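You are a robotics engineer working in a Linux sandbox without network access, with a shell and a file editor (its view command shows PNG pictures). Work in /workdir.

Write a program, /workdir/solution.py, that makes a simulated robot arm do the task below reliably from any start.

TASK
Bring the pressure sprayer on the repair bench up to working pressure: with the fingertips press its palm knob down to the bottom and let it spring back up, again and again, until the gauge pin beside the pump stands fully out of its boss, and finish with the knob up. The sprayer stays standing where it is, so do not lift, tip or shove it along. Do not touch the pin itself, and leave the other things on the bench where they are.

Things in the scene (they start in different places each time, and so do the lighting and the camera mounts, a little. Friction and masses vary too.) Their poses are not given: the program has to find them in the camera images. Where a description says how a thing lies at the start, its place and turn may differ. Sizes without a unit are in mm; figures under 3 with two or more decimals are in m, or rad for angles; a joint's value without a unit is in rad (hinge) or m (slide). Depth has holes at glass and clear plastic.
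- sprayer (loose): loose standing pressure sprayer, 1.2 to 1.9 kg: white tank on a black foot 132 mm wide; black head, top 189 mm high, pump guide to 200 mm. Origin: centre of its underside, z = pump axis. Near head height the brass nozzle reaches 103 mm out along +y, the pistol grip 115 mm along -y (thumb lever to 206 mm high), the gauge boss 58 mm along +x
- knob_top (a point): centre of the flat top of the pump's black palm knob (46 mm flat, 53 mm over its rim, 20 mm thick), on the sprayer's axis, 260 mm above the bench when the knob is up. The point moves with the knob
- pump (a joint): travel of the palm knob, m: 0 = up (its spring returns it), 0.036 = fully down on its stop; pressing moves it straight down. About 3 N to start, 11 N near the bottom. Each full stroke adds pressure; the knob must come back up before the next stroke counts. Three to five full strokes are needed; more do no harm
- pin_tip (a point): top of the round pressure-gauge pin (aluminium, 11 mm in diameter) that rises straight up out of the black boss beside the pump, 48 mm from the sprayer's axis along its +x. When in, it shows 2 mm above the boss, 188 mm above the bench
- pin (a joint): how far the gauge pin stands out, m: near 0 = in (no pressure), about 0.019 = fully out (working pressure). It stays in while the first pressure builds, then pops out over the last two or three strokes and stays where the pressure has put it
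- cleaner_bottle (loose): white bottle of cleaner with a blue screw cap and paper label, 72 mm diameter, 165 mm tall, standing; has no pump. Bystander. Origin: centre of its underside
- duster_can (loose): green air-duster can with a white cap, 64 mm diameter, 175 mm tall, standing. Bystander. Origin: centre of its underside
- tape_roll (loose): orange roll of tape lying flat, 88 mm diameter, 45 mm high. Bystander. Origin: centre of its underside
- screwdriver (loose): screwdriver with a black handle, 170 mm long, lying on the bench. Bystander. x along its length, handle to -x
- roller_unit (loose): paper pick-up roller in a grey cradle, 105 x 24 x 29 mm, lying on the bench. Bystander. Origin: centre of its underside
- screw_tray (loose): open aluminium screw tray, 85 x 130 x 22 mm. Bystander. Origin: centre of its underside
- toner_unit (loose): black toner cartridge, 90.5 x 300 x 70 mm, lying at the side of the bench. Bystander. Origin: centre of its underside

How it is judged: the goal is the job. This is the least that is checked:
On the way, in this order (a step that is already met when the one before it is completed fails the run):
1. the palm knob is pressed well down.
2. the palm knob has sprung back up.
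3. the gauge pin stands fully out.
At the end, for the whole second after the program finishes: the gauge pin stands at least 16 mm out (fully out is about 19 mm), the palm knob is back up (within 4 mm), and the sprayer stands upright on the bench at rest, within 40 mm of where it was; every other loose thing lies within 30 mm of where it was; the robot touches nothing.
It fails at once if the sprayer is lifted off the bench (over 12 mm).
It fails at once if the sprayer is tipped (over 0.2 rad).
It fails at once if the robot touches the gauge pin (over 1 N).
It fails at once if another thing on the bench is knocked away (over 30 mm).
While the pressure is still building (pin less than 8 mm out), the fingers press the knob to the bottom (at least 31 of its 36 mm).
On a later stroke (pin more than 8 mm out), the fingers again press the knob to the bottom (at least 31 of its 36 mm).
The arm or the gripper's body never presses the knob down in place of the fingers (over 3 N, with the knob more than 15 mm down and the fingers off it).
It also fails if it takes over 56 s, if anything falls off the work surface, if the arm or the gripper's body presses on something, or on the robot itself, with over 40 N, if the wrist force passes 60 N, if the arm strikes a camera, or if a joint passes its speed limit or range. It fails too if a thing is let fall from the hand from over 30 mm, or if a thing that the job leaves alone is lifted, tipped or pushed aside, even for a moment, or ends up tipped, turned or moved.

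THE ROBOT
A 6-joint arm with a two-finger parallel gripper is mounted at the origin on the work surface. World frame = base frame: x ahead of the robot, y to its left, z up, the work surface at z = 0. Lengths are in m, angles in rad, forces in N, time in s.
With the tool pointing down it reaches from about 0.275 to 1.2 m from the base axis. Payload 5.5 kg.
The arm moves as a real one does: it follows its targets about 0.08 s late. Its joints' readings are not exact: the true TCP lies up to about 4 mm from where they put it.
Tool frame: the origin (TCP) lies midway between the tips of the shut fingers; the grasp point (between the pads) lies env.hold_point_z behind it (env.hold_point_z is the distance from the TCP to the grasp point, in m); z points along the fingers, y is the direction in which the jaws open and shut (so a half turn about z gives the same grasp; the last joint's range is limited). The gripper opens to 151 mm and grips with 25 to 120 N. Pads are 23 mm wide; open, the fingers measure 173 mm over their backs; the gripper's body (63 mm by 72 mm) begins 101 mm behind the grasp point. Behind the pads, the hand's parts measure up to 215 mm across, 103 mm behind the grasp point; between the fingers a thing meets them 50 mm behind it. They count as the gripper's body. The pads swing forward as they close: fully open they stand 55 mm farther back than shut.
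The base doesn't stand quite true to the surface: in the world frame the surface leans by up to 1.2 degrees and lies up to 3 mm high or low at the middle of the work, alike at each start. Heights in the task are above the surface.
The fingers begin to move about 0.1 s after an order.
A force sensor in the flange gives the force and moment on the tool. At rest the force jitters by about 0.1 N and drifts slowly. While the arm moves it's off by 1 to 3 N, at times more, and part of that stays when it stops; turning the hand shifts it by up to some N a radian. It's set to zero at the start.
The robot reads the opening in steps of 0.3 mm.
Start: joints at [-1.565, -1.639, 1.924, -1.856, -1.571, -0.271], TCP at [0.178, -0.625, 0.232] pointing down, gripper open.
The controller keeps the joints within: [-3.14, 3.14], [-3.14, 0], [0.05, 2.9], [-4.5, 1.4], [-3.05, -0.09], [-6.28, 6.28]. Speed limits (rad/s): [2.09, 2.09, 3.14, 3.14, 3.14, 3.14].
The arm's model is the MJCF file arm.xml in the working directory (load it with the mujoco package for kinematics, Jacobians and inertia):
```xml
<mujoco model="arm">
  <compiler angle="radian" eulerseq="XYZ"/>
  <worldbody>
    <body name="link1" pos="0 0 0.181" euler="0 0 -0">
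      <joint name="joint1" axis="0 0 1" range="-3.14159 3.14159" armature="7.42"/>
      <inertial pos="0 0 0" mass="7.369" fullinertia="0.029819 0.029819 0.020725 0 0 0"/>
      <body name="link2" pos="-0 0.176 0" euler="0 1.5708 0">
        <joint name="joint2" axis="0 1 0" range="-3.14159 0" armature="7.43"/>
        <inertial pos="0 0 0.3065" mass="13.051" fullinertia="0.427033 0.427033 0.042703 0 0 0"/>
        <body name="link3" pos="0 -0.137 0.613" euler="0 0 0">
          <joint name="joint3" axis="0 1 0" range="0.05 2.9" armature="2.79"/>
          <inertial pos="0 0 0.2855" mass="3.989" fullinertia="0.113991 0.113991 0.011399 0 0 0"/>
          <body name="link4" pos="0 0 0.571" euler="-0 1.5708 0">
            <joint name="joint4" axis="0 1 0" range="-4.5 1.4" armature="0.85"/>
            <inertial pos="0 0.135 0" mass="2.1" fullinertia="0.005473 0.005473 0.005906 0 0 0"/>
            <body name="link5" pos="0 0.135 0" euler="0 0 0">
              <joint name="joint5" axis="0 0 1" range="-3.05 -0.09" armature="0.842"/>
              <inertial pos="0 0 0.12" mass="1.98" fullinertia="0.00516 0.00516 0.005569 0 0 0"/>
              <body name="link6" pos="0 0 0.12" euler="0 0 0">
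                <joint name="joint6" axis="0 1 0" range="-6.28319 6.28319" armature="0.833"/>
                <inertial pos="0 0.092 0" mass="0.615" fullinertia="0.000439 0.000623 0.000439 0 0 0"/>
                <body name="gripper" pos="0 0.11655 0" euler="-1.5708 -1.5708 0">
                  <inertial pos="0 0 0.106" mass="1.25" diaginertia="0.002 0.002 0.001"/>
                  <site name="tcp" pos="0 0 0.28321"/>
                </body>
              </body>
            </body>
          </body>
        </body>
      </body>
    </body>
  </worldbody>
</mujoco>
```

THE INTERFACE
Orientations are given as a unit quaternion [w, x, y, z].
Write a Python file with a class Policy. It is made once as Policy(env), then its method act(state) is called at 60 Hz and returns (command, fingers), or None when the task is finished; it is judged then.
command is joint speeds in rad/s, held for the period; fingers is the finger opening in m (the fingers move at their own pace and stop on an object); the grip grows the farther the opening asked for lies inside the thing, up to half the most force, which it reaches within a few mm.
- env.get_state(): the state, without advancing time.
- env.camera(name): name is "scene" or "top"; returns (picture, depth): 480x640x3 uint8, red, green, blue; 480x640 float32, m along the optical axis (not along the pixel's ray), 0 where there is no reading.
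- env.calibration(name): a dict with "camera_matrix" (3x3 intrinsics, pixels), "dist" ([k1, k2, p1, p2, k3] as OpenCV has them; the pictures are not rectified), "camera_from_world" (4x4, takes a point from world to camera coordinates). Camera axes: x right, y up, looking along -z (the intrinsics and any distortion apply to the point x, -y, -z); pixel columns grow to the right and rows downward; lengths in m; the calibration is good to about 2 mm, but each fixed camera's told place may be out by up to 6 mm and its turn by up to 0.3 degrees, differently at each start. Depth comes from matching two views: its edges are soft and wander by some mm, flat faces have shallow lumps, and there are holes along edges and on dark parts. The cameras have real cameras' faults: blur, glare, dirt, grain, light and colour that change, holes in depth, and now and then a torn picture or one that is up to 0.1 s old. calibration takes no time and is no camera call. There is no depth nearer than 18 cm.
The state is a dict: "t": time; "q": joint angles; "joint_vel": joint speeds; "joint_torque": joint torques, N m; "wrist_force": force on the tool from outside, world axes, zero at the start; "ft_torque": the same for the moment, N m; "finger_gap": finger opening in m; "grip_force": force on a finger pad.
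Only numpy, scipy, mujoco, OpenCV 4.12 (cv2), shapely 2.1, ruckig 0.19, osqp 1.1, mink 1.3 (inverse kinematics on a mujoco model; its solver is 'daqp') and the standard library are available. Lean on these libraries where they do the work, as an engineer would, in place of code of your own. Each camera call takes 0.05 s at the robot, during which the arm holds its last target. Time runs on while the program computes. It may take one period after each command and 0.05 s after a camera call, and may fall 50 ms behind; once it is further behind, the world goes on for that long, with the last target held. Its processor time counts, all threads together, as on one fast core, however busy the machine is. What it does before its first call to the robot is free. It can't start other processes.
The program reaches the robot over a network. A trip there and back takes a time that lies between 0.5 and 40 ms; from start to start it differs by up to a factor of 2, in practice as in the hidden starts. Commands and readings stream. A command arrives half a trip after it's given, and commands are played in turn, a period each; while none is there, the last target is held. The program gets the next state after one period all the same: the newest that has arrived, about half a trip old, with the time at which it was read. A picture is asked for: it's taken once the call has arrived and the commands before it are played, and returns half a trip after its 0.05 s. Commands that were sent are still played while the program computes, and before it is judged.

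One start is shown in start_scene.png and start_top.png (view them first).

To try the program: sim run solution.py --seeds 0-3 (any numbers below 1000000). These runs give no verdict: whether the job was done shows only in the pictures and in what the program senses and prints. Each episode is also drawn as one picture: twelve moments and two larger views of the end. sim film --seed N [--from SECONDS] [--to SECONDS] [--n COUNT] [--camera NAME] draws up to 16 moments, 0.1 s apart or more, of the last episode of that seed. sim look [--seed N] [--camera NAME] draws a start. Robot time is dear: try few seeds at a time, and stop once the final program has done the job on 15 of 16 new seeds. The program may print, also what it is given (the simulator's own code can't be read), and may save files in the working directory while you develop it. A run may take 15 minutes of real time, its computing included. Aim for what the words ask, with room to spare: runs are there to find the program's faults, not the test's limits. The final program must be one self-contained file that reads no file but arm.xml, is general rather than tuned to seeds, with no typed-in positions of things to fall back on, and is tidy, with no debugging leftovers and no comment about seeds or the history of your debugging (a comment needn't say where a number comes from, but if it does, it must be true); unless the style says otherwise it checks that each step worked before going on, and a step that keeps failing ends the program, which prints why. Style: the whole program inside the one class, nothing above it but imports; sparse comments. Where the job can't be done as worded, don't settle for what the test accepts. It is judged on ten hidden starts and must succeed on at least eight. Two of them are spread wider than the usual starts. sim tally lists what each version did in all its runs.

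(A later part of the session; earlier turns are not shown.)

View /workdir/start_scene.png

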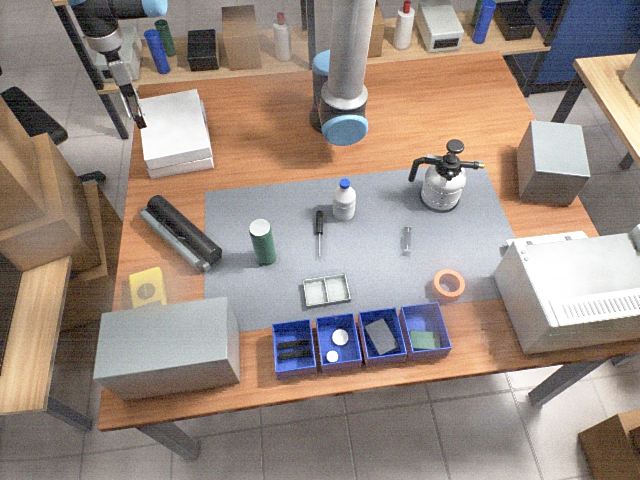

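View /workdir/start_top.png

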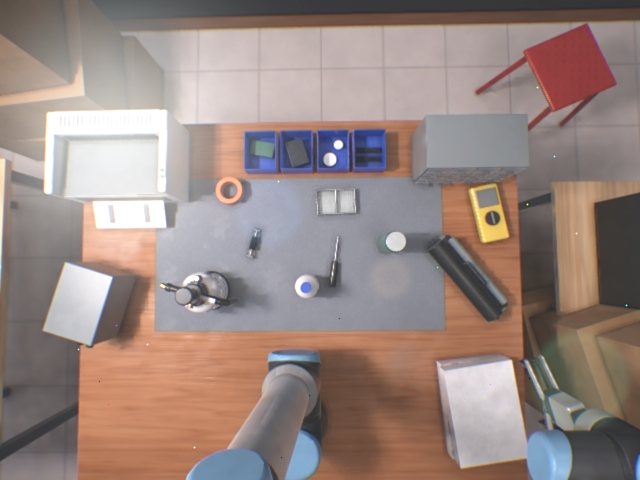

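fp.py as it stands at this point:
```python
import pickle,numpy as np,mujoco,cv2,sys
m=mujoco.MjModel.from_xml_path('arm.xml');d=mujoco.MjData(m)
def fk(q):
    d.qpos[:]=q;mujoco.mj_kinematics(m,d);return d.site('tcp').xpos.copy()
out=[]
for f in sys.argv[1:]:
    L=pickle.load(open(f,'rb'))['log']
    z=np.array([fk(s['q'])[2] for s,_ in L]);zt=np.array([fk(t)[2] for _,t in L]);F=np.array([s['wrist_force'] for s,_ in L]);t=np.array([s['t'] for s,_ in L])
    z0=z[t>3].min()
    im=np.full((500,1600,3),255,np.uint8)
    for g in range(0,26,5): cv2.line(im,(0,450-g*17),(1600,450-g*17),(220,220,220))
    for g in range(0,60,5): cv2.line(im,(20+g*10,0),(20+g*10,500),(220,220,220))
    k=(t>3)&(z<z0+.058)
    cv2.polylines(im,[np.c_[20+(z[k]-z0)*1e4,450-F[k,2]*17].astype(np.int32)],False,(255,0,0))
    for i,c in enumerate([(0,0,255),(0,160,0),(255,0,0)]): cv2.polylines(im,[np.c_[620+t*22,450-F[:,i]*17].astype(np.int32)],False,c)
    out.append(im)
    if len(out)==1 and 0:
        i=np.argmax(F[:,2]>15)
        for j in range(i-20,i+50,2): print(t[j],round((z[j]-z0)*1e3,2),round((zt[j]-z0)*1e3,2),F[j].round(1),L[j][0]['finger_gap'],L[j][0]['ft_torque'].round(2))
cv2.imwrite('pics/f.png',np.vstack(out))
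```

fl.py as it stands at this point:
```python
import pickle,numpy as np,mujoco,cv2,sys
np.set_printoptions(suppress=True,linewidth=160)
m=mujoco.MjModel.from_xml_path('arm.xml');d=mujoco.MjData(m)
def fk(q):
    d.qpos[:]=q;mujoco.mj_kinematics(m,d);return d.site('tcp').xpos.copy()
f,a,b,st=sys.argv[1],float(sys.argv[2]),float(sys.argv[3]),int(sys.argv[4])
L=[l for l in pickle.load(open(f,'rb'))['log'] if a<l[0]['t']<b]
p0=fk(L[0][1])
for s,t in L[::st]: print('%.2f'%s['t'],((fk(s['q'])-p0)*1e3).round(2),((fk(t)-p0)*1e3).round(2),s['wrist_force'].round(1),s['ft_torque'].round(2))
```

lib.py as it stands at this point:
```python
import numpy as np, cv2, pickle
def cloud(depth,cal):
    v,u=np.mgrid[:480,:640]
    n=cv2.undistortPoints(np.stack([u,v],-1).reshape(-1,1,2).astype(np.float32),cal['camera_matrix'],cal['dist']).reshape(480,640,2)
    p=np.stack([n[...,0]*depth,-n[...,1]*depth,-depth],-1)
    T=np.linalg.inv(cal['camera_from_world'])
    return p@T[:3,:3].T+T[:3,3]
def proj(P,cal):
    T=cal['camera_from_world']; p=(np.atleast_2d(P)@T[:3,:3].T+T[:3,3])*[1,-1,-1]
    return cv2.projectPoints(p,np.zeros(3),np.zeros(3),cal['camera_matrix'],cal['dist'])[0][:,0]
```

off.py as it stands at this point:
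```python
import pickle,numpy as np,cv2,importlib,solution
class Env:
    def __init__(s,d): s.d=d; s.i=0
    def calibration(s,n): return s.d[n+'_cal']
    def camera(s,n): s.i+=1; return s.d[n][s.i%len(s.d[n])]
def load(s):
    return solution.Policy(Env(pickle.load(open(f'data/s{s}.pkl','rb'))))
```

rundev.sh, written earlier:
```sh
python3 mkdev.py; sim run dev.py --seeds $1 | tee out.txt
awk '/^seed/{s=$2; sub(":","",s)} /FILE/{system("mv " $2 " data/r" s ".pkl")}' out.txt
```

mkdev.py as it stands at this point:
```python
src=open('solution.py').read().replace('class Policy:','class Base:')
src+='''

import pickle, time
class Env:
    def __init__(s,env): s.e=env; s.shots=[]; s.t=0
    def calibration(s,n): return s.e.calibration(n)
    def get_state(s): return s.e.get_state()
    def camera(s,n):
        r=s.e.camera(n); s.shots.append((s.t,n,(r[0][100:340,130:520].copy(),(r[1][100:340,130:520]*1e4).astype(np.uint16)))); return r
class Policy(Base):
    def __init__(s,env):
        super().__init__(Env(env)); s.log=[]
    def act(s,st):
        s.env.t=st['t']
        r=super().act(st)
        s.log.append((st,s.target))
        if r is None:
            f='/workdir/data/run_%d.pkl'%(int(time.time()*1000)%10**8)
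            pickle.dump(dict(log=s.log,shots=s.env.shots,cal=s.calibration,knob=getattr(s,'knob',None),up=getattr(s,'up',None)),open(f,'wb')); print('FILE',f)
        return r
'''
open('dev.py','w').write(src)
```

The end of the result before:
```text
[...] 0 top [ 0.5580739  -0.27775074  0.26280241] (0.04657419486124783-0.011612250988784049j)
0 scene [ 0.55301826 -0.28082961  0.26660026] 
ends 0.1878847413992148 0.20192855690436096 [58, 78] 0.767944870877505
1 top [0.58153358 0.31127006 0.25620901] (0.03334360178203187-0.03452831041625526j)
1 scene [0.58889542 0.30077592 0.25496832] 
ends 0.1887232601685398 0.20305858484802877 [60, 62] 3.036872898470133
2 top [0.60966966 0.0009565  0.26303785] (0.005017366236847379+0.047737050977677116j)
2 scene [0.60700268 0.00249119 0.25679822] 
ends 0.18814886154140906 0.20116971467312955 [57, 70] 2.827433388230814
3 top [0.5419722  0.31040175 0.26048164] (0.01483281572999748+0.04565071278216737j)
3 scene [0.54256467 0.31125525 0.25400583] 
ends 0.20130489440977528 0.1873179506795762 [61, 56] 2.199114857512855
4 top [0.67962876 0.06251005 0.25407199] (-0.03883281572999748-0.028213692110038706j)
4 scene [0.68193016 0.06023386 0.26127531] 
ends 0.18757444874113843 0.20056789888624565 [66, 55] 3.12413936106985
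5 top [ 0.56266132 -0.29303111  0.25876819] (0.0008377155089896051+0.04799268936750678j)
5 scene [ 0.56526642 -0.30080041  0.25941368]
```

```bash
cd /workdir; bash rundev.sh 2-4; python3 fp.py data/r2.pkl data/r3.pkl data/r4.pkl; python3 fl.py data/r3.pkl 5 12 8
```

View /workdir/pics/f.png

```text
seed 2: ran (48.48 s, 0.07 s of it while the program computed)
  peaks (forces smoothed over 0.04 s; joint_speed as a share of its limit): {'wrist_N': 21.49, 'joint_speed': 0.62}
  printed:
    [array([0.60923562, 0.00077985, 0.26451721]), array([0.60816756, 0.00225657, 0.25718749])]
    bottom -0.04164203388979406 [-2.72754347  0.75299023 19.49689723]
    bottom -0.041618819557833746 [-3.01089156  0.41448439 18.30497416]
    bottom -0.0416323383051799 [-2.63656545  0.81259121 19.13492393]
    bottom -0.04162511358774533 [-2.9896992   0.10004516 17.81601925]
    bottom -0.041607711683143776 [-2.98877984  0.53056773 18.49980882]
    bottom -0.0416223396950387 [-3.04410258  0.62516195 17.33293506]
    FILE /workdir/data/run_18586673.pkl
seed 3: ran (48.08 s)
  peaks (forces smoothed over 0.04 s; joint_speed as a share of its limit): {'wrist_N': 21.25, 'joint_speed': 0.62}
  printed:
    [array([0.54242011, 0.31021685, 0.26133352]), array([0.54463498, 0.3112866 , 0.25488204])]
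    bottom -0.037668779329529146 [-2.36431255 -0.51939964 18.47638309]
    bottom -0.03764475256324314 [-2.88240822 -0.63477849 18.93221467]
    bottom -0.037631843658965096 [-2.9322026  -0.53085978 17.7397878 ]
    bottom -0.03764053210496531 [-3.09832709 -0.98537343 17.88894129]
    bottom -0.037643987019570134 [-3.15518695 -1.1963785  17.55526733]
    bottom -0.037604967198054014 [-3.27951364 -0.79572795 16.47398572]
    FILE /workdir/data/run_18584128.pkl
seed 4: ran (48.35 s)
  peaks (forces smoothed over 0.04 s; joint_speed as a share of its limit): {'wrist_N': 20.81, 'joint_speed': 0.62}
  printed:
    [array([0.67905413, 0.06252182, 0.25468926]), array([0.68243483, 0.06041366, 0.26226143])]
    bottom -0.040513460722027654 [-2.57720277  0.8607062  18.4448509 ]
    bottom -0.040476961135889604 [-2.43859123  0.702652   17.53907269]
    bottom -0.04050421210224554 [-2.16396471  0.45187994 17.36439416]
    bottom -0.04047084032337152 [-2.04570525  0.35127592 18.24241781]
    bottom -0.04046657860264621 [-2.85565026  0.17609137 17.13078282]
    bottom -0.04047895878155505 [-3.09314112  0.41773961 17.52141534]
    FILE /workdir/data/run_18585171.pkl
seed 2 drawn, picture: /workdir/pics/film_11_2.png
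seed 3 drawn, picture: /workdir/pics/film_11_3.png
seed 4 drawn, picture: /workdir/pics/film_11_4.png
3 run
5.01 [ 0.06 -0.01  3.21] [0. 0. 0.] [-1.9 -0.9 -0.6] [-0.04  0.02  0.  ]
5.14 [-0.04 -0.02 -1.48] [-0.08 -0.01 -4.67] [-2.1 -0.6 -0.3] [-0.04  0.03 -0.  ]
5.28 [-0.04 -0.02 -6.  ] [-0.17 -0.03 -9.33] [-4.8 -1.2  4.9] [-0.37  1.06  0.01]
5.41 [ -0.09  -0.02 -10.36] [ -0.37  -0.1  -13.99] [-4.8 -1.9  6.2] [-0.37  1.18 -0.  ]
5.54 [ -0.21  -0.08 -14.94] [ -0.54  -0.14 -18.66] [-4.1 -1.2  5.8] [-0.27  1.08  0.01]
5.67 [ -0.31  -0.07 -19.5 ] [ -0.71  -0.19 -23.32] [-4.1 -1.3  8.3] [-0.23  1.04  0.  ]
5.81 [ -0.42  -0.08 -24.07] [ -0.85  -0.21 -26.74] [-4.  -1.   8.2] [-0.14  0.89 -0.01]
5.94 [ -0.49  -0.05 -26.34] [ -0.95  -0.2  -27.8 ] [-4.  -0.5  7.6] [-0.1   0.81  0.  ]
6.08 [ -0.53  -0.08 -27.36] [ -1.05  -0.2  -28.87] [-3.8 -0.5  8.5] [-0.12  0.76  0.01]
6.21 [ -0.58  -0.07 -28.38] [ -1.12  -0.19 -29.93] [-3.6 -1.1  9.1] [-0.15  0.63 -0.  ]
6.34 [ -0.6   -0.07 -29.41] [ -1.18  -0.19 -31.  ] [-3.2 -0.9  8.8] [-0.15  0.55  0.01]
6.47 [ -0.64  -0.05 -30.46] [ -1.23  -0.2  -32.06] [-3.5 -1.1  9.3] [-0.17  0.52  0.01]
6.61 [ -0.65  -0.06 -31.5 ] [ -1.28  -0.19 -33.13] [-2.9 -0.3  9.8] [-0.15  0.46  0.01]
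6.74 [ -0.7   -0.04 -32.54] [ -1.33  -0.18 -34.2 ] [-3.1 -0.7  9.8] [-0.21  0.45  0.  ]
6.88 [ -0.71  -0.06 -33.57] [ -1.39  -0.18 -35.26] [-3.6 -1.1  9.4] [-0.23  0.42  0.01]
7.01 [ -0.74  -0.05 -34.63] [ -1.45  -0.2  -36.33] [-3.1 -1.3  9.6] [-0.21  0.36  0.01]
7.14 [ -0.76  -0.08 -35.66] [ -1.49  -0.25 -37.39] [-2.9 -1.2  9.2] [-0.14  0.31 -0.  ]
7.28 [ -0.78  -0.1  -36.7 ] [ -1.5   -0.27 -38.46] [-2.8 -1.1  9.6] [-0.12  0.3  -0.01]
7.41 [ -0.77  -0.13 -37.75] [ -1.54  -0.3  -39.53] [-2.9 -0.7  9.5] [-0.11  0.3  -0.  ]
7.54 [ -0.8   -0.15 -38.8 ] [ -1.58  -0.32 -40.59] [-2.4 -0.9 10. ] [-0.1   0.27  0.01]
7.67 [ -0.8   -0.16 -39.85] [ -1.59  -0.35 -41.66] [-2.4 -0.8 10.8] [-0.08  0.28 -0.  ]
7.81 [ -0.82  -0.17 -40.9 ] [ -1.62  -0.36 -42.73] [-3.  -1.1 10.4] [-0.06  0.32  0.  ]
7.94 [ -0.75  -0.16 -41.21] [ -1.83  -0.43 -42.86] [-7.2 -2.3 20.3] [-0.67  2.14  0.  ]
8.07 [ -0.82  -0.18 -41.12] [ -1.99  -0.48 -42.05] [-4.4 -1.3 17.7] [-0.26  1.11  0.  ]
8.21 [ -1.04  -0.23 -39.16] [ -1.78  -0.43 -35.89] [0.8 0.4 4.9] [ 0.59 -1.46 -0.  ]
8.34 [ -0.86  -0.16 -32.91] [ -1.5   -0.34 -29.22] [ 0.3 -0.4  5.5] [ 0.36 -1.01  0.  ]
8.47 [ -0.71  -0.16 -26.36] [ -1.24  -0.29 -22.56] [-0.1  0.2  4.4] [ 0.29 -0.88  0.  ]
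8.61 [ -0.55  -0.15 -19.8 ] [ -0.97  -0.24 -15.89] [ 0.4 -0.   2.5] [ 0.2  -0.82  0.01]
8.74 [ -0.4   -0.11 -13.28] [-0.74 -0.17 -9.23] [-0.9  0.6  1.9] [ 0.1  -0.69  0.01]
8.88 [-0.29 -0.13 -6.74] [-0.61 -0.15 -2.56] [-0.8 -1.   0.9] [ 0.05 -0.76  0.01]
9.01 [-0.49 -0.15 -0.65] [-0.55 -0.15  1.3 ] [-1.5 -1.1 -0.9] [-0.04  0.03 -0.01]
9.14 [-0.42 -0.13  1.49] [-0.16 -0.05  2.29] [-2.6 -0.8 -1.3] [-0.05  0.06 -0.  ]
9.28 [ 0.03 -0.01  2.68] [0.05 0.01 2.83] [-2.9 -1.1 -0.9] [-0.05  0.02  0.  ]
9.41 [0.07 0.   2.85] [0.05 0.01 2.83] [-2.8 -0.3 -1.3] [-0.05  0.04  0.01]
9.54 [ 0.06 -0.01  2.84] [0.05 0.01 2.83] [-2.9 -0.6 -1.4] [-0.04  0.04  0.  ]
9.68 [ 0.06 -0.01  2.73] [0.02 0.   0.91] [-2.8 -0.9 -0.6] [-0.04  0.05  0.01]
9.81 [ 0.11  0.   -0.43] [-0.05 -0.01 -3.75] [-2.2 -0.5 -0.8] [-0.03  0.04 -0.  ]
9.94 [-0.04 -0.   -5.17] [-0.13 -0.02 -8.42] [-2.8 -1.   3.3] [-0.09  0.27  0.01]
10.07 [-0.1  -0.02 -9.64] [ -0.26  -0.04 -13.08] [-3.5 -0.2  2.7] [-0.2   0.71  0.01]
10.21 [ -0.21  -0.01 -14.24] [ -0.4   -0.07 -17.75] [-4.2 -1.2  3.8] [-0.19  0.76  0.  ]
10.34 [ -0.25  -0.06 -18.69] [ -0.6   -0.15 -22.41] [-6.  -1.6  7.1] [-0.27  1.31 -0.  ]
10.47 [ -0.37  -0.07 -23.22] [ -0.84  -0.19 -27.07] [-5.4 -1.5  7.7] [-0.2   1.12 -0.  ]
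10.61 [ -0.51  -0.07 -27.78] [ -1.03  -0.21 -31.74] [-4.2 -1.1  8.3] [-0.12  0.96  0.01]
10.74 [ -0.63  -0.06 -32.36] [ -1.19  -0.24 -36.4 ] [-3.9 -0.6  8.9] [-0.05  0.96 -0.01]
10.88 [ -0.72  -0.04 -36.94] [ -1.36  -0.24 -40.27] [-4.1 -0.8 10.1] [-0.02  0.92 -0.  ]
11.01 [ -0.82  -0.03 -39.62] [ -1.43  -0.22 -41.33] [-3.3 -0.2 10. ] [ 0.04  0.73 -0.  ]
11.14 [ -0.85  -0.02 -40.7 ] [ -1.51  -0.22 -42.4 ] [-3.5 -0.8 10. ] [-0.03  0.78 -0.  ]
11.28 [ -0.75  -0.01 -41.18] [ -1.71  -0.27 -42.79] [-8.6 -2.4 20.7] [-0.71  2.63  0.  ]
11.41 [ -0.83  -0.04 -41.14] [ -1.96  -0.34 -42.66] [-5.7 -1.3 17.8] [-0.33  1.55  0.01]
11.54 [ -1.06  -0.09 -40.19] [ -1.87  -0.3  -37.49] [0.6 0.9 6.7] [ 0.61 -1.24 -0.  ]
11.68 [ -0.93  -0.03 -34.48] [ -1.57  -0.21 -30.83] [ 0.1 -0.2  5.2] [ 0.41 -0.98 -0.  ]
11.81 [ -0.76  -0.01 -27.95] [ -1.33  -0.14 -24.16] [-0.9  0.3  3.2] [ 0.25 -0.81  0.  ]
11.94 [ -0.65   0.   -21.41] [ -1.06  -0.08 -17.5 ] [0.3 0.7 3.4] [ 0.16 -0.73  0.  ]
```

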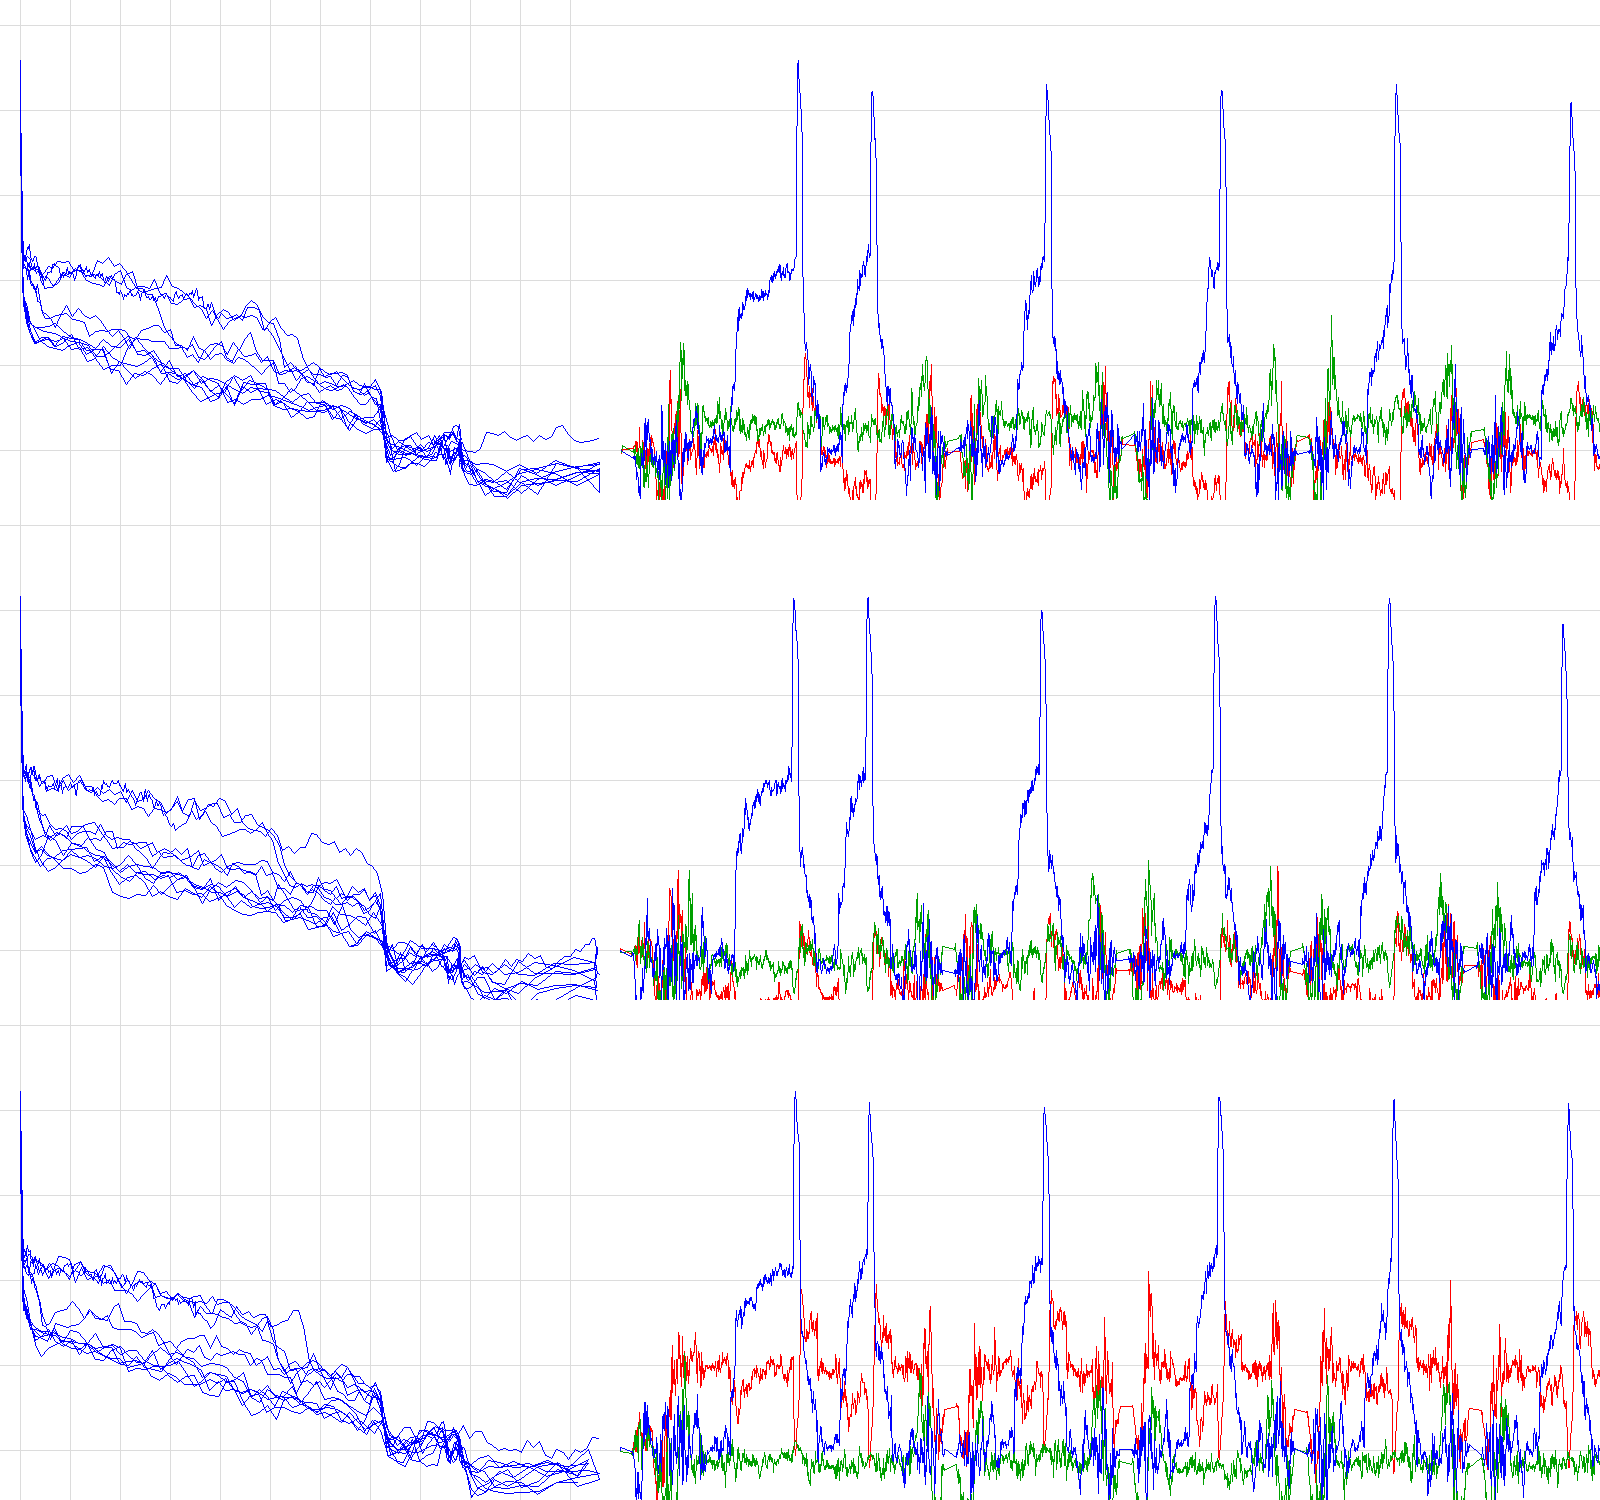

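```bash
cd /workdir; cat > pin.py <<'E'
import pickle,numpy as np,cv2,solution,sys,io,contextlib
from lib import proj
class Env:
    def __init__(s,d): s.d=d; s.q=[]
    def calibration(s,n): return s.d['cal'][n]
    def camera(s,n):
        t,m,(a,b)=s.q.pop(0); assert m==n
        im=np.zeros((480,640,3),np.uint8);dp=np.zeros((480,640),np.float32);im[100:340,130:520]=a;dp[100:340,130:520]=b/1e4
        return im,dp
def looks(seed,N=5):
    d=pickle.load(open(f'data/r{seed}.pkl','rb'));e=Env(d);P=solution.Policy(e);P.up=d['up'];out={'top':[],'scene':[]}
    for i in range(0,len(d['shots']),N):
        g=d['shots'][i:i+N];n=g[0][1];e.q=list(g);ims=np.mean([e.camera(n)[0] for _ in g],0);e.q=list(g)
        out[n].append((P.look(n,N),ims))
    return P,out
if __name__=='__main__':
  rows=[]
  for s in sys.argv[1:]:
    P,L=looks(s)
    pts=L['top'][0][0];k=P.find_knob(pts,P.bench_plane(pts));pin=P.find_pin(pts,k)
    for n in L:
        row=[];row2=[];txt=[]
        for pts,im in L[n]:
            k=P.find_knob(pts,P.bench_plane(pts))
            o,h=P.from_knob(pts,k);m=(abs(o-pin)<.009)&(h<.225)
            txt.append((np.sort(h[m])[::-1][[0,2,5]]*1e3).round(0) if m.sum()>5 else None)
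            c=k+[pin.real,pin.imag,0]+P.up*(.188-.26);uv=proj([c,c+P.up*.019],P.calibration[n]);u,v=uv[0].round().astype(int)
            hh=(pts-k)@P.up+.26
            hh=cv2.applyColorMap(np.clip(np.nan_to_num((hh-.15)/.08*255),0,255).astype(np.uint8),cv2.COLORMAP_TURBO)
            for a,r in((im.astype(np.uint8)[...,::-1],row),(hh,row2)):
                a=cv2.resize(a[v-12:v+12,u-14:u+14],None,fx=6,fy=6,interpolation=cv2.INTER_NEAREST)
                for p in uv: cv2.circle(a,tuple(((p-[u-14,v-12]+.5)*6).astype(int).tolist()),1,(255,0,255),-1)
                r.append(a)
        print(s,n,*txt);rows.append(np.hstack(row+row2))
  cv2.imwrite('pics/z.png',np.vstack(rows))
E
python3 pin.py 2 3 4
```

View /workdir/pics/z.png

```text
ends 0.188171076922711 0.20150145427733152 [56, 63] 3.036872898470133
2 top [188. 188. 187.] [189. 189. 187.] [198. 196. 195.] [204. 203. 199.] [204. 201. 199.] [207. 204. 198.]
2 scene [190. 188. 187.] [191. 190. 187.] [196. 194. 191.] [199. 199. 198.] [199. 198. 196.] [204. 200. 193.]
ends 0.18834705859513504 0.2004803950963944 [60, 73] 2.827433388230814
3 top None None None None None None
3 scene [192. 191. 189.] [195. 193. 191.] [204. 200. 195.] [197. 196. 191.] [202. 197. 193.] [203. 196. 193.]
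ends 0.2002148280930546 0.18762512622211663 [59, 58] 2.199114857512855
4 top [188. 188. 187.] [191. 188. 187.] [195. 193. 191.] [208. 203. 200.] [206. 204. 200.] [206. 205. 197.]
4 scene [189. 186. 185.] [186. 186. 184.] [191. 190. 187.] [201. 199. 192.] [201. 199. 194.] [204. 202. 196.]
```

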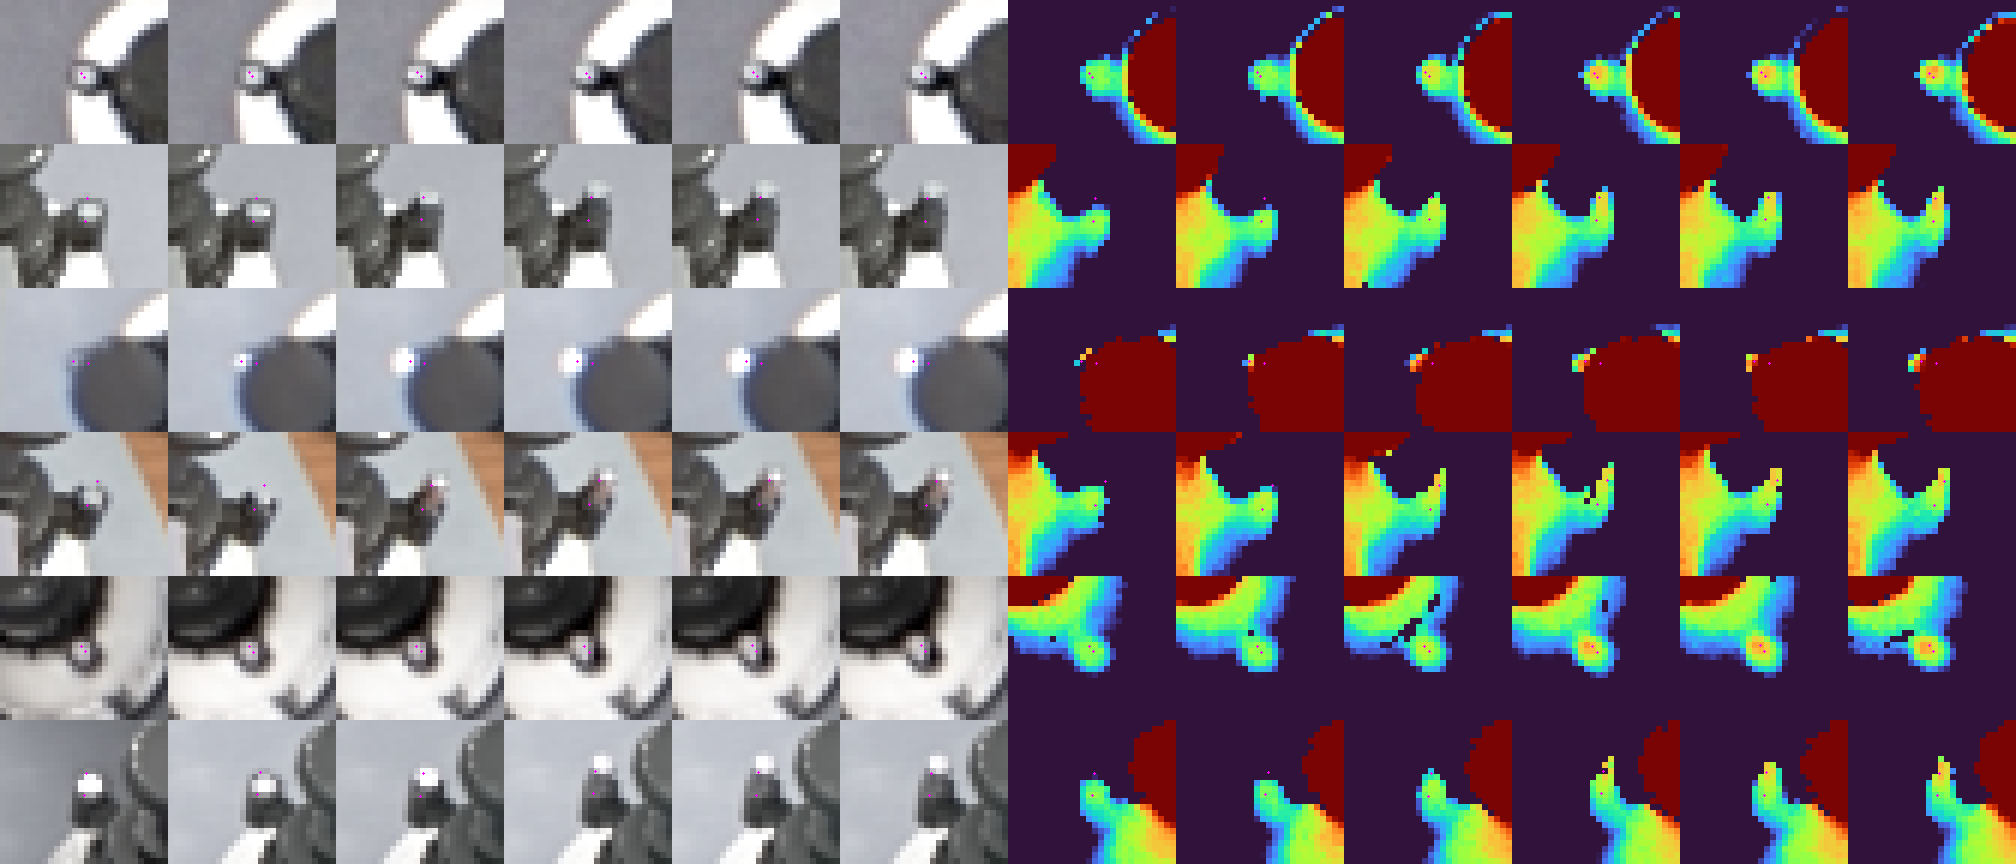

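```bash
cd /workdir; cat > solution.py <<'E'
import cv2
import mujoco
import numpy as np
from ruckig import InputParameter, Ruckig, Synchronization, Trajectory
from scipy.spatial.transform import Rotation


class Policy:
    """Pumps the sprayer with the shut fingertips, feeling for the stop, then looks at the gauge pin."""

    DT = 1 / 60
    CAMERAS = ("top", "scene")

    KNOB_TOP, KNOB_RADIUS, KNOB_THICKNESS, TRAVEL = 0.260, 0.0265, 0.020, 0.036
    PIN_OFFSET, PIN_RADIUS, PIN_IN, PIN_TRAVEL = 0.048, 0.0055, 0.188, 0.019
    PIN_SEEN_OUT = 0.015

    STROKES_PER_ROUND = (6, 2)
    LAST_STROKE_TIME = 45.0
    PARK_HEIGHT, HOVER, APPROACH, CLEARANCE = 0.36, 0.08, 0.022, 0.010
    PRESS_SPEED, CREEP_SPEED, RELEASE_SPEED = 0.035, 0.007, 0.05
    STOP_FORCE, CRASH_FORCE = 15.5, 35.0
    SIDE_GIVE = 0.0004  # m/s per N

    class Failure(Exception):
        pass

    def __init__(self, env):
        self.model = mujoco.MjModel.from_xml_path("arm.xml")
        self.data = mujoco.MjData(self.model)
        self.env = env
        self.rays = {name: self.pixel_rays(env.calibration(name)) for name in self.CAMERAS}
        self.state = self.target = None
        self.knob = self.up = self.pin = self.rotation = self.bottom = None
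        self.zero, self.speed = np.zeros(3), 0.0
        self.steps = self.run()

    def act(self, state):
        self.state = state
        if self.target is None:
            self.target = np.array(state["q"])
        target = next(self.steps, None)
        if target is None:
            return None
        speeds = (target - self.target) / self.DT
        self.target = target
        return speeds, 0.0

    # The job: generators that yield one joint target per period

    def run(self):
        try:
            yield from self.job()
        except self.Failure as failure:
            print(f"Stopped: {failure}")
            if self.rotation is not None and self.height(self.target) < self.APPROACH:
                lifted = self.pose(self.target)[0] + self.HOVER * self.up
                yield from self.move(self.solve(lifted, self.rotation, self.target), guarded=False)
        yield from self.wait(0.2)

    def job(self):
        before = yield from self.locate()
        start, rotation = self.pose(self.target)
        park = self.solve(np.r_[start[:2], self.PARK_HEIGHT], rotation, self.target)
        turn = np.arctan2(self.knob[1], self.knob[0]) - np.arctan2(start[1], start[0])
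        rotation = Rotation.from_rotvec([0, 0, turn]).as_matrix() @ rotation
        hover = self.solve(self.knob + self.HOVER * self.up, rotation, park + turn * np.eye(6)[0])
        yield from self.move(park)
        self.rotation = rotation

        strokes = 0
        for count in self.STROKES_PER_ROUND:
            yield from self.move(hover)
            if self.state["finger_gap"] > 0.005:
                raise self.Failure("the fingers did not shut")
            yield from self.move(self.on_axis(self.APPROACH))
            strokes += yield from self.pump(count)
            yield from self.move(hover)
            yield from self.move(park)
            pin_out = yield from self.inspect(before)
            if pin_out is not None and pin_out >= self.PIN_SEEN_OUT:
                print(f"Done: {strokes} full strokes, knob up, pin seen about {pin_out * 1000:.0f} mm out")
                return
            if self.state["t"] > self.LAST_STROKE_TIME - 4:
                break
        seen = "cannot be seen" if pin_out is None else f"seems only {pin_out * 1000:.0f} mm out"
        raise self.Failure(f"after {strokes} full strokes the pin {seen}")

    def pump(self, count):
        done = faults = 0
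        while done < count and self.state["t"] < self.LAST_STROKE_TIME:
            fault = yield from self.stroke()
            if fault is None:
                done, faults = done + 1, 0
                continue
            faults += 1
            if faults == 3:
                raise self.Failure(f"three strokes in a row failed: {fault}")
            print(f"Stroke not counted: {fault}")
        return done

    def stroke(self):
        """Press the knob to its stop and let it up. Returns what was wrong, or None."""
        yield from self.tare()
        creep_from = -0.022 if self.bottom is None else self.bottom + 0.002
        log = []
        while self.push() < self.STOP_FORCE and self.height(self.target) > -self.TRAVEL - 0.018:
            log.append((self.height(self.state["q"]), self.push()))
            fast = self.height(self.target) > creep_from
            yield self.glide(-self.PRESS_SPEED if fast else -self.CREEP_SPEED)
        self.speed, peak = 0.0, self.push()
        for _ in range(10):
            yield self.glide(0.0)
        bottom = self.height(self.state["q"])

        clear = np.clip(bottom + self.TRAVEL + self.CLEARANCE, 0.0, self.APPROACH)
        while self.height(self.target) < clear - 0.003:
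            yield self.glide(self.RELEASE_SPEED)
        while self.speed > 0:
            yield self.glide(0.0)
        yield from self.move(self.on_axis(clear))

        if peak < self.STOP_FORCE:
            return "no stop was felt"
        heights, forces = np.array(log).reshape(-1, 2).T
        free = forces[heights - bottom > self.TRAVEL + 0.002]
        sprung = forces[abs(heights - bottom - self.TRAVEL + 0.005) < 0.003]
        if not len(free) or not len(sprung) or np.median(sprung) - np.median(free[-10:]) < 1.0:
            return "the spring was not felt over the whole travel"
        self.bottom = bottom
        return None

    def locate(self):
        """Find the knob and the pin's bearing. Returns the knob as each camera sees it."""
        knobs = {}
        for _ in range(4):
            yield from self.wait(0.05)
            clouds = {name: self.look(name) for name in self.CAMERAS}
            planes = {name: self.bench_plane(cloud) for name, cloud in clouds.items()}
            normal = np.r_[-np.mean(list(planes.values()), axis=0)[:2], 1.0]
            self.up = normal / np.linalg.norm(normal)
            for name, cloud in clouds.items():
                knob = self.find_knob(cloud, planes[name])
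                if knob is not None:
                    knobs[name] = knob
                    if name == "top" or self.pin is None:
                        self.pin = self.find_pin(cloud, knob)
            agreed = knobs and np.ptp(list(knobs.values()), axis=0).max() < 0.03
            if agreed and len(knobs) == len(self.CAMERAS) and self.pin is not None:
                break
        if not agreed:
            raise self.Failure("the cameras disagree on the knob" if knobs else "the knob was not found")
        self.knob = np.mean(list(knobs.values()), axis=0)
        return knobs

    def inspect(self, before):
        """Check that the knob is up and in its place. Returns how far the pin is out, or None if unseen."""
        readings, fault = [], "the knob is not to be seen at its full height"
        for _ in range(3):
            yield from self.wait(0.2)
            shifts = []
            for name in before:
                cloud = self.look(name)
                knob = self.find_knob(cloud, self.bench_plane(cloud))
                if knob is not None:
                    shifts.append(knob - before[name])
                    readings.append(self.measure_pin(name, cloud, knob))
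            if not shifts:
                continue
            shift = np.mean(shifts, axis=0)
            if shift[2] < -0.004:
                fault = f"the knob stays {-shift[2] * 1000:.0f} mm down"
            elif np.hypot(*shift[:2]) > 0.015:
                fault = f"the sprayer has moved {np.hypot(*shift[:2]) * 1000:.0f} mm"
            else:
                readings = [reading for reading in readings if reading is not None]
                return np.mean(readings) if readings else None
        raise self.Failure(fault)

    # Vision

    @staticmethod
    def pixel_rays(calibration):
        pixels = np.mgrid[:480, :640][::-1].reshape(2, -1).T.astype(np.float32)
        x, y = cv2.undistortPoints(pixels[:, None], calibration["camera_matrix"], calibration["dist"])[:, 0].T
        pose = np.linalg.inv(calibration["camera_from_world"])
        rays = np.c_[x, -y, -np.ones_like(x)] @ pose[:3, :3].T
        return pose[:3, 3], rays.reshape(480, 640, 3)

    def look(self, name, frames=7):
        """A world point per pixel, from the median of the valid depths; NaN where most frames have a hole."""
        depths = np.sort([self.env.camera(name)[1] for _ in range(frames)], axis=0)
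        holes = (depths == 0).sum(0)
        middle = np.minimum((frames + holes) // 2, frames - 1)
        depth = np.take_along_axis(depths, middle[None], 0)[0]
        origin, rays = self.rays[name]
        cloud = origin + rays * depth[..., None]
        cloud[holes > frames - 3] = np.nan
        return cloud

    @staticmethod
    def bench_plane(cloud):
        """(a, b, c) of the bench z = ax + by + c in front of the robot."""
        p = cloud[::4, ::4].reshape(-1, 3)
        p = p[(p[:, 0] > 0.2) & (p[:, 0] < 0.8) & (abs(p[:, 1]) < 0.5)]
        rows, plane = np.c_[p[:, :2], np.ones(len(p))], np.zeros(3)
        for band in (0.03, 0.012, 0.007):
            near = abs(p[:, 2] - rows @ plane) < band
            plane = np.linalg.lstsq(rows[near], p[near, 2], rcond=None)[0]
        return plane

    def find_knob(self, cloud, plane):
        """Centre of a lone disc at knob height, with a tank under it and bench around it."""
        height = cloud[..., 2] - cloud[..., :2] @ plane[:2] - plane[2]
        level = abs(height - self.KNOB_TOP + 0.004) < 0.016
        count, labels, stats, _ = cv2.connectedComponentsWithStats(level.astype(np.uint8))
        for label in range(1, count):
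            if not 60 < stats[label, cv2.CC_STAT_AREA] < 700:
                continue
            disc = cloud[labels == label]
            disc = disc[disc[:, 2] > np.median(disc[:, 2]) - 0.006]
            centre = np.r_[disc[:, :2].mean(0), np.median(disc[:, 2])]
            spread = np.sqrt(np.linalg.eigvalsh(np.cov(disc[:, :2].T)))
            if spread[0] < 0.008 or spread[1] > 0.017 or not 0.275 < np.hypot(*centre[:2]) < 1.2:
                continue
            radius = np.hypot(cloud[..., 0] - centre[0], cloud[..., 1] - centre[1])
            tank = height[(radius > 0.04) & (radius < 0.07)]
            bench = height[(radius > 0.09) & (radius < 0.16)]
            on_tank = np.sum((tank > 0.03) & (tank < 0.21)) > max(0.5 * len(tank), 150)
            if on_tank and np.sum(abs(bench) < 0.015) > 0.15 * len(bench):
                return centre
        return None

    def sprayer_frame(self, points, knob):
        """Offsets from the pump axis, as complex numbers, and heights above the bench."""
        along = (points - knob) @ self.up
        across = points - knob - along[..., None] * self.up
        return across[..., 0] + 1j * across[..., 1], along + self.KNOB_TOP

    def find_pin(self, cloud, knob):
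        """The pin's offset from the axis, square to the line of grip and nozzle; the grip is the higher."""
        offset, height = self.sprayer_frame(cloud, knob)
        arms = (abs(offset) > 0.055) & (abs(offset) < 0.1) & (height > 0.17) & (height < 0.22)
        offset, height = offset[arms], height[arms]
        lines = np.exp(1j * np.radians(np.arange(180)))
        line = lines[np.argmax(np.exp(-((offset / lines[:, None]).imag / 0.008) ** 2).sum(1))]
        local, vote = offset / line, 0.0
        for side in (1, -1):
            arm = height[(abs(local.imag) < 0.009) & (abs(local.real - 0.07 * side) < 0.018)]
            if len(arm) >= 20:
                vote += side * (0.195 - np.percentile(arm, 75))
        return -1j * np.sign(vote) * line * self.PIN_OFFSET if abs(vote) > 0.003 else None

    def measure_pin(self, name, cloud, knob):
        """How far the pin stands out, or None if the knob hides it from this camera."""
        if self.pin is None:
            return None
        eye, eye_height = self.sprayer_frame(self.rays[name][0], knob)

        def clears_knob(offset, height):
            slope = (eye - offset) / (eye_height - height)
            levels = self.KNOB_TOP - np.linspace(0, self.KNOB_THICKNESS, 3)
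            return np.all([abs(offset + slope * (z - height)) > self.KNOB_RADIUS + 0.004 for z in levels], axis=0)

        if not clears_knob(self.pin, self.PIN_IN + self.PIN_TRAVEL):
            return None
        offset, height = self.sprayer_frame(cloud[np.linalg.norm(cloud - knob, axis=-1) < 0.15], knob)
        clear = clears_knob(offset, height)
        offset, height = offset[clear], height[clear]

        # Depth smears along the ray at edges, so slide each point up its ray onto the pin's cylinder.
        slope = (eye - offset) / (eye_height - height)
        rises = np.arange(0, 0.03, 0.001)[:, None]
        inside = abs(offset + slope * rises - self.pin) < self.PIN_RADIUS
        tips = np.sort((height + rises[inside.argmax(0), 0])[inside.any(0)])
        return tips[-3:].mean() - self.PIN_IN if len(tips) >= 5 else None

    # Motion

    def pose(self, q):
        self.data.qpos[:] = q
        mujoco.mj_kinematics(self.model, self.data)
        site = self.data.site("tcp")
        return site.xpos.copy(), site.xmat.reshape(3, 3).copy()

    def solve(self, position, rotation, q):
        jacobian = np.zeros((6, 6))
        low, high = self.model.jnt_range.T
        for _ in range(60):
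            p, r = self.pose(q)
            error = np.r_[position - p, Rotation.from_matrix(rotation @ r.T).as_rotvec()]
            if abs(error).max() < 1e-6:
                return q
            mujoco.mj_comPos(self.model, self.data)
            mujoco.mj_jacSite(self.model, self.data, jacobian[:3], jacobian[3:], self.model.site("tcp").id)
            step = np.linalg.lstsq(jacobian, error, rcond=None)[0]
            q = np.clip(q + step / max(1.0, abs(step).max() / 0.3), low + 0.03, high - 0.03)
        raise self.Failure("the knob is out of reach")

    def height(self, q):
        """Of the fingertips above the raised knob."""
        return (self.pose(q)[0] - self.knob) @ self.up

    def on_axis(self, height):
        return self.solve(self.knob + height * self.up, self.rotation, self.target)

    def force(self):
        return self.state["wrist_force"] - self.zero

    def push(self):
        return self.force() @ self.up

    def guard(self):
        if np.linalg.norm(self.force()) > self.CRASH_FORCE:
            raise self.Failure("the hand ran into something")

    def wait(self, seconds):
        for _ in range(round(seconds / self.DT)):
            yield self.target

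    def tare(self):
        yield from self.wait(0.15)
        readings = []
        for target in self.wait(0.15):
            readings.append(self.state["wrist_force"])
            yield target
        self.zero = np.mean(readings, axis=0)

    def move(self, goal, guarded=True):
        request, path = InputParameter(6), Trajectory(6)
        request.current_position, request.target_position = self.target.tolist(), goal.tolist()
        request.max_velocity, request.max_acceleration, request.max_jerk = [1.2] * 6, [2.5] * 6, [12.0] * 6
        request.synchronization = Synchronization.Phase
        Ruckig(6).calculate(request, path)
        for t in np.arange(self.DT, path.duration + self.DT, self.DT):
            if guarded:
                self.guard()
            yield np.array(path.at_time(min(t, path.duration))[0])

    def glide(self, speed):
        """One period along the pump axis, giving way sideways so as not to drag the sprayer."""
        self.guard()
        self.speed += np.clip(speed - self.speed, -0.008, 0.008)
        side = self.force() - self.push() * self.up
        drift = np.clip(self.SIDE_GIVE * side, -0.003, 0.003) if self.push() > 2 else 0.0
        position = self.pose(self.target)[0] + (self.speed * self.up + drift) * self.DT
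        return self.solve(position, self.rotation, self.target)
E
sed -i 's/cal=s.calibration,/cal={n:s.env.calibration(n) for n in s.CAMERAS},/' mkdev.py
cat > v5.py <<'E'
from pin import *
import off
N=int(sys.argv[1])
for s in sys.argv[2:]:
    P,L=looks(s,N)
    pts=L['top'][0][0];k=P.find_knob(pts,P.bench_plane(pts));P.pin=P.find_pin(pts,k)
    for n in L:
        t=[];sh=[]
        for pts,im in L[n]:
            k=P.find_knob(pts,P.bench_plane(pts)); r=P.measure_pin(n,pts,k); t.append(r and round(r*1e3,1)); sh.append(k)
        pts=L[n][0][0];b=P.find_pin(pts,sh[0])
        print(s,n,*t,'| bearing',b and round(np.degrees(np.angle(b))),'| shift',*((np.array(sh[1:])-sh[0])*1e3).round(1))
if N==5:
  for s in range(6):
    P=off.load(s)
    for n in P.CAMERAS:
        pts=P.look(n,4);pl=P.bench_plane(pts);k=P.find_knob(pts,pl);P.up=np.r_[-pl[:2],1];b=P.find_pin(pts,k)
        if n=='top':P.pin=b
        print(s,n,b and round(np.degrees(np.angle(b))),P.measure_pin(n,pts,k))
E
python3 v5.py 5 2 3 4
```

```text
2 top 7.5 6.3 11.0 16.9 15.5 20.3 | bearing 84 | shift [ 0.5 -0.1 -0.3] [ 0.8 -0.2 -0. ] [ 0.2 -0.4 -0.6] [ 0.6 -0.2 -0.5] [-0.  -0.3 -0.3]
2 scene 1.3 2.6 11.0 13.1 13.0 17.2 | bearing 86 | shift [-0.1  0.2 -0.3] [-0.6  0.1  0.3] [-0.4 -0.   0.1] [-0.3  0.2  0.6] [-0.4  0.1 -0.7]
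3 top None None None None None None | bearing 72 | shift [-0.2 -0.1  0.1] [-0.3 -0.2  0.1] [-0.2  0.2 -0.2] [-0.3 -0.3  0. ] [-0.2  0.2 -0.1]
3 scene 6.2 9.6 21.7 19.5 18.9 20.1 | bearing None | shift [-1.2 -0.2  0. ] [-0.9 -0.5  0.4] [-0.8 -0.8  0.2] [-0.9  0.3 -0.1] [-0.6 -0.1 -0.5]
4 top 15.0 15.8 14.1 22.9 25.1 23.2 | bearing -144 | shift [-0.2  0.1 -0.1] [ 0.1  0.2 -0.2] [-0.2  0.2 -0.2] [ 0.3  0.5 -0.6] [ 0.2 -0.  -0.4]
4 scene 4.6 3.5 9.0 19.0 16.8 19.9 | bearing -146 | shift [-1.1 -0.1 -0.2] [-0.1  0.2 -0.4] [-1.3 -0.3  0.3] [-0.2 -0.2  0.4] [-0.3 -0.5  0.1]
0 top -14 0.001001204424666502
0 scene -14 0.014738189779468114
1 top -46 0.002689204311873278
1 scene -47 0.026971597884312526
2 top 84 0.003801961860023184
2 scene 86 0.0024751473269191415
3 top 72 None
3 scene None 0.0075308424335558954
4 top -144 0.014207591327360436
4 scene -146 0.005152489503950031
5 top 89 0.011947562441530196
5 scene None 0.00236648839459494
```

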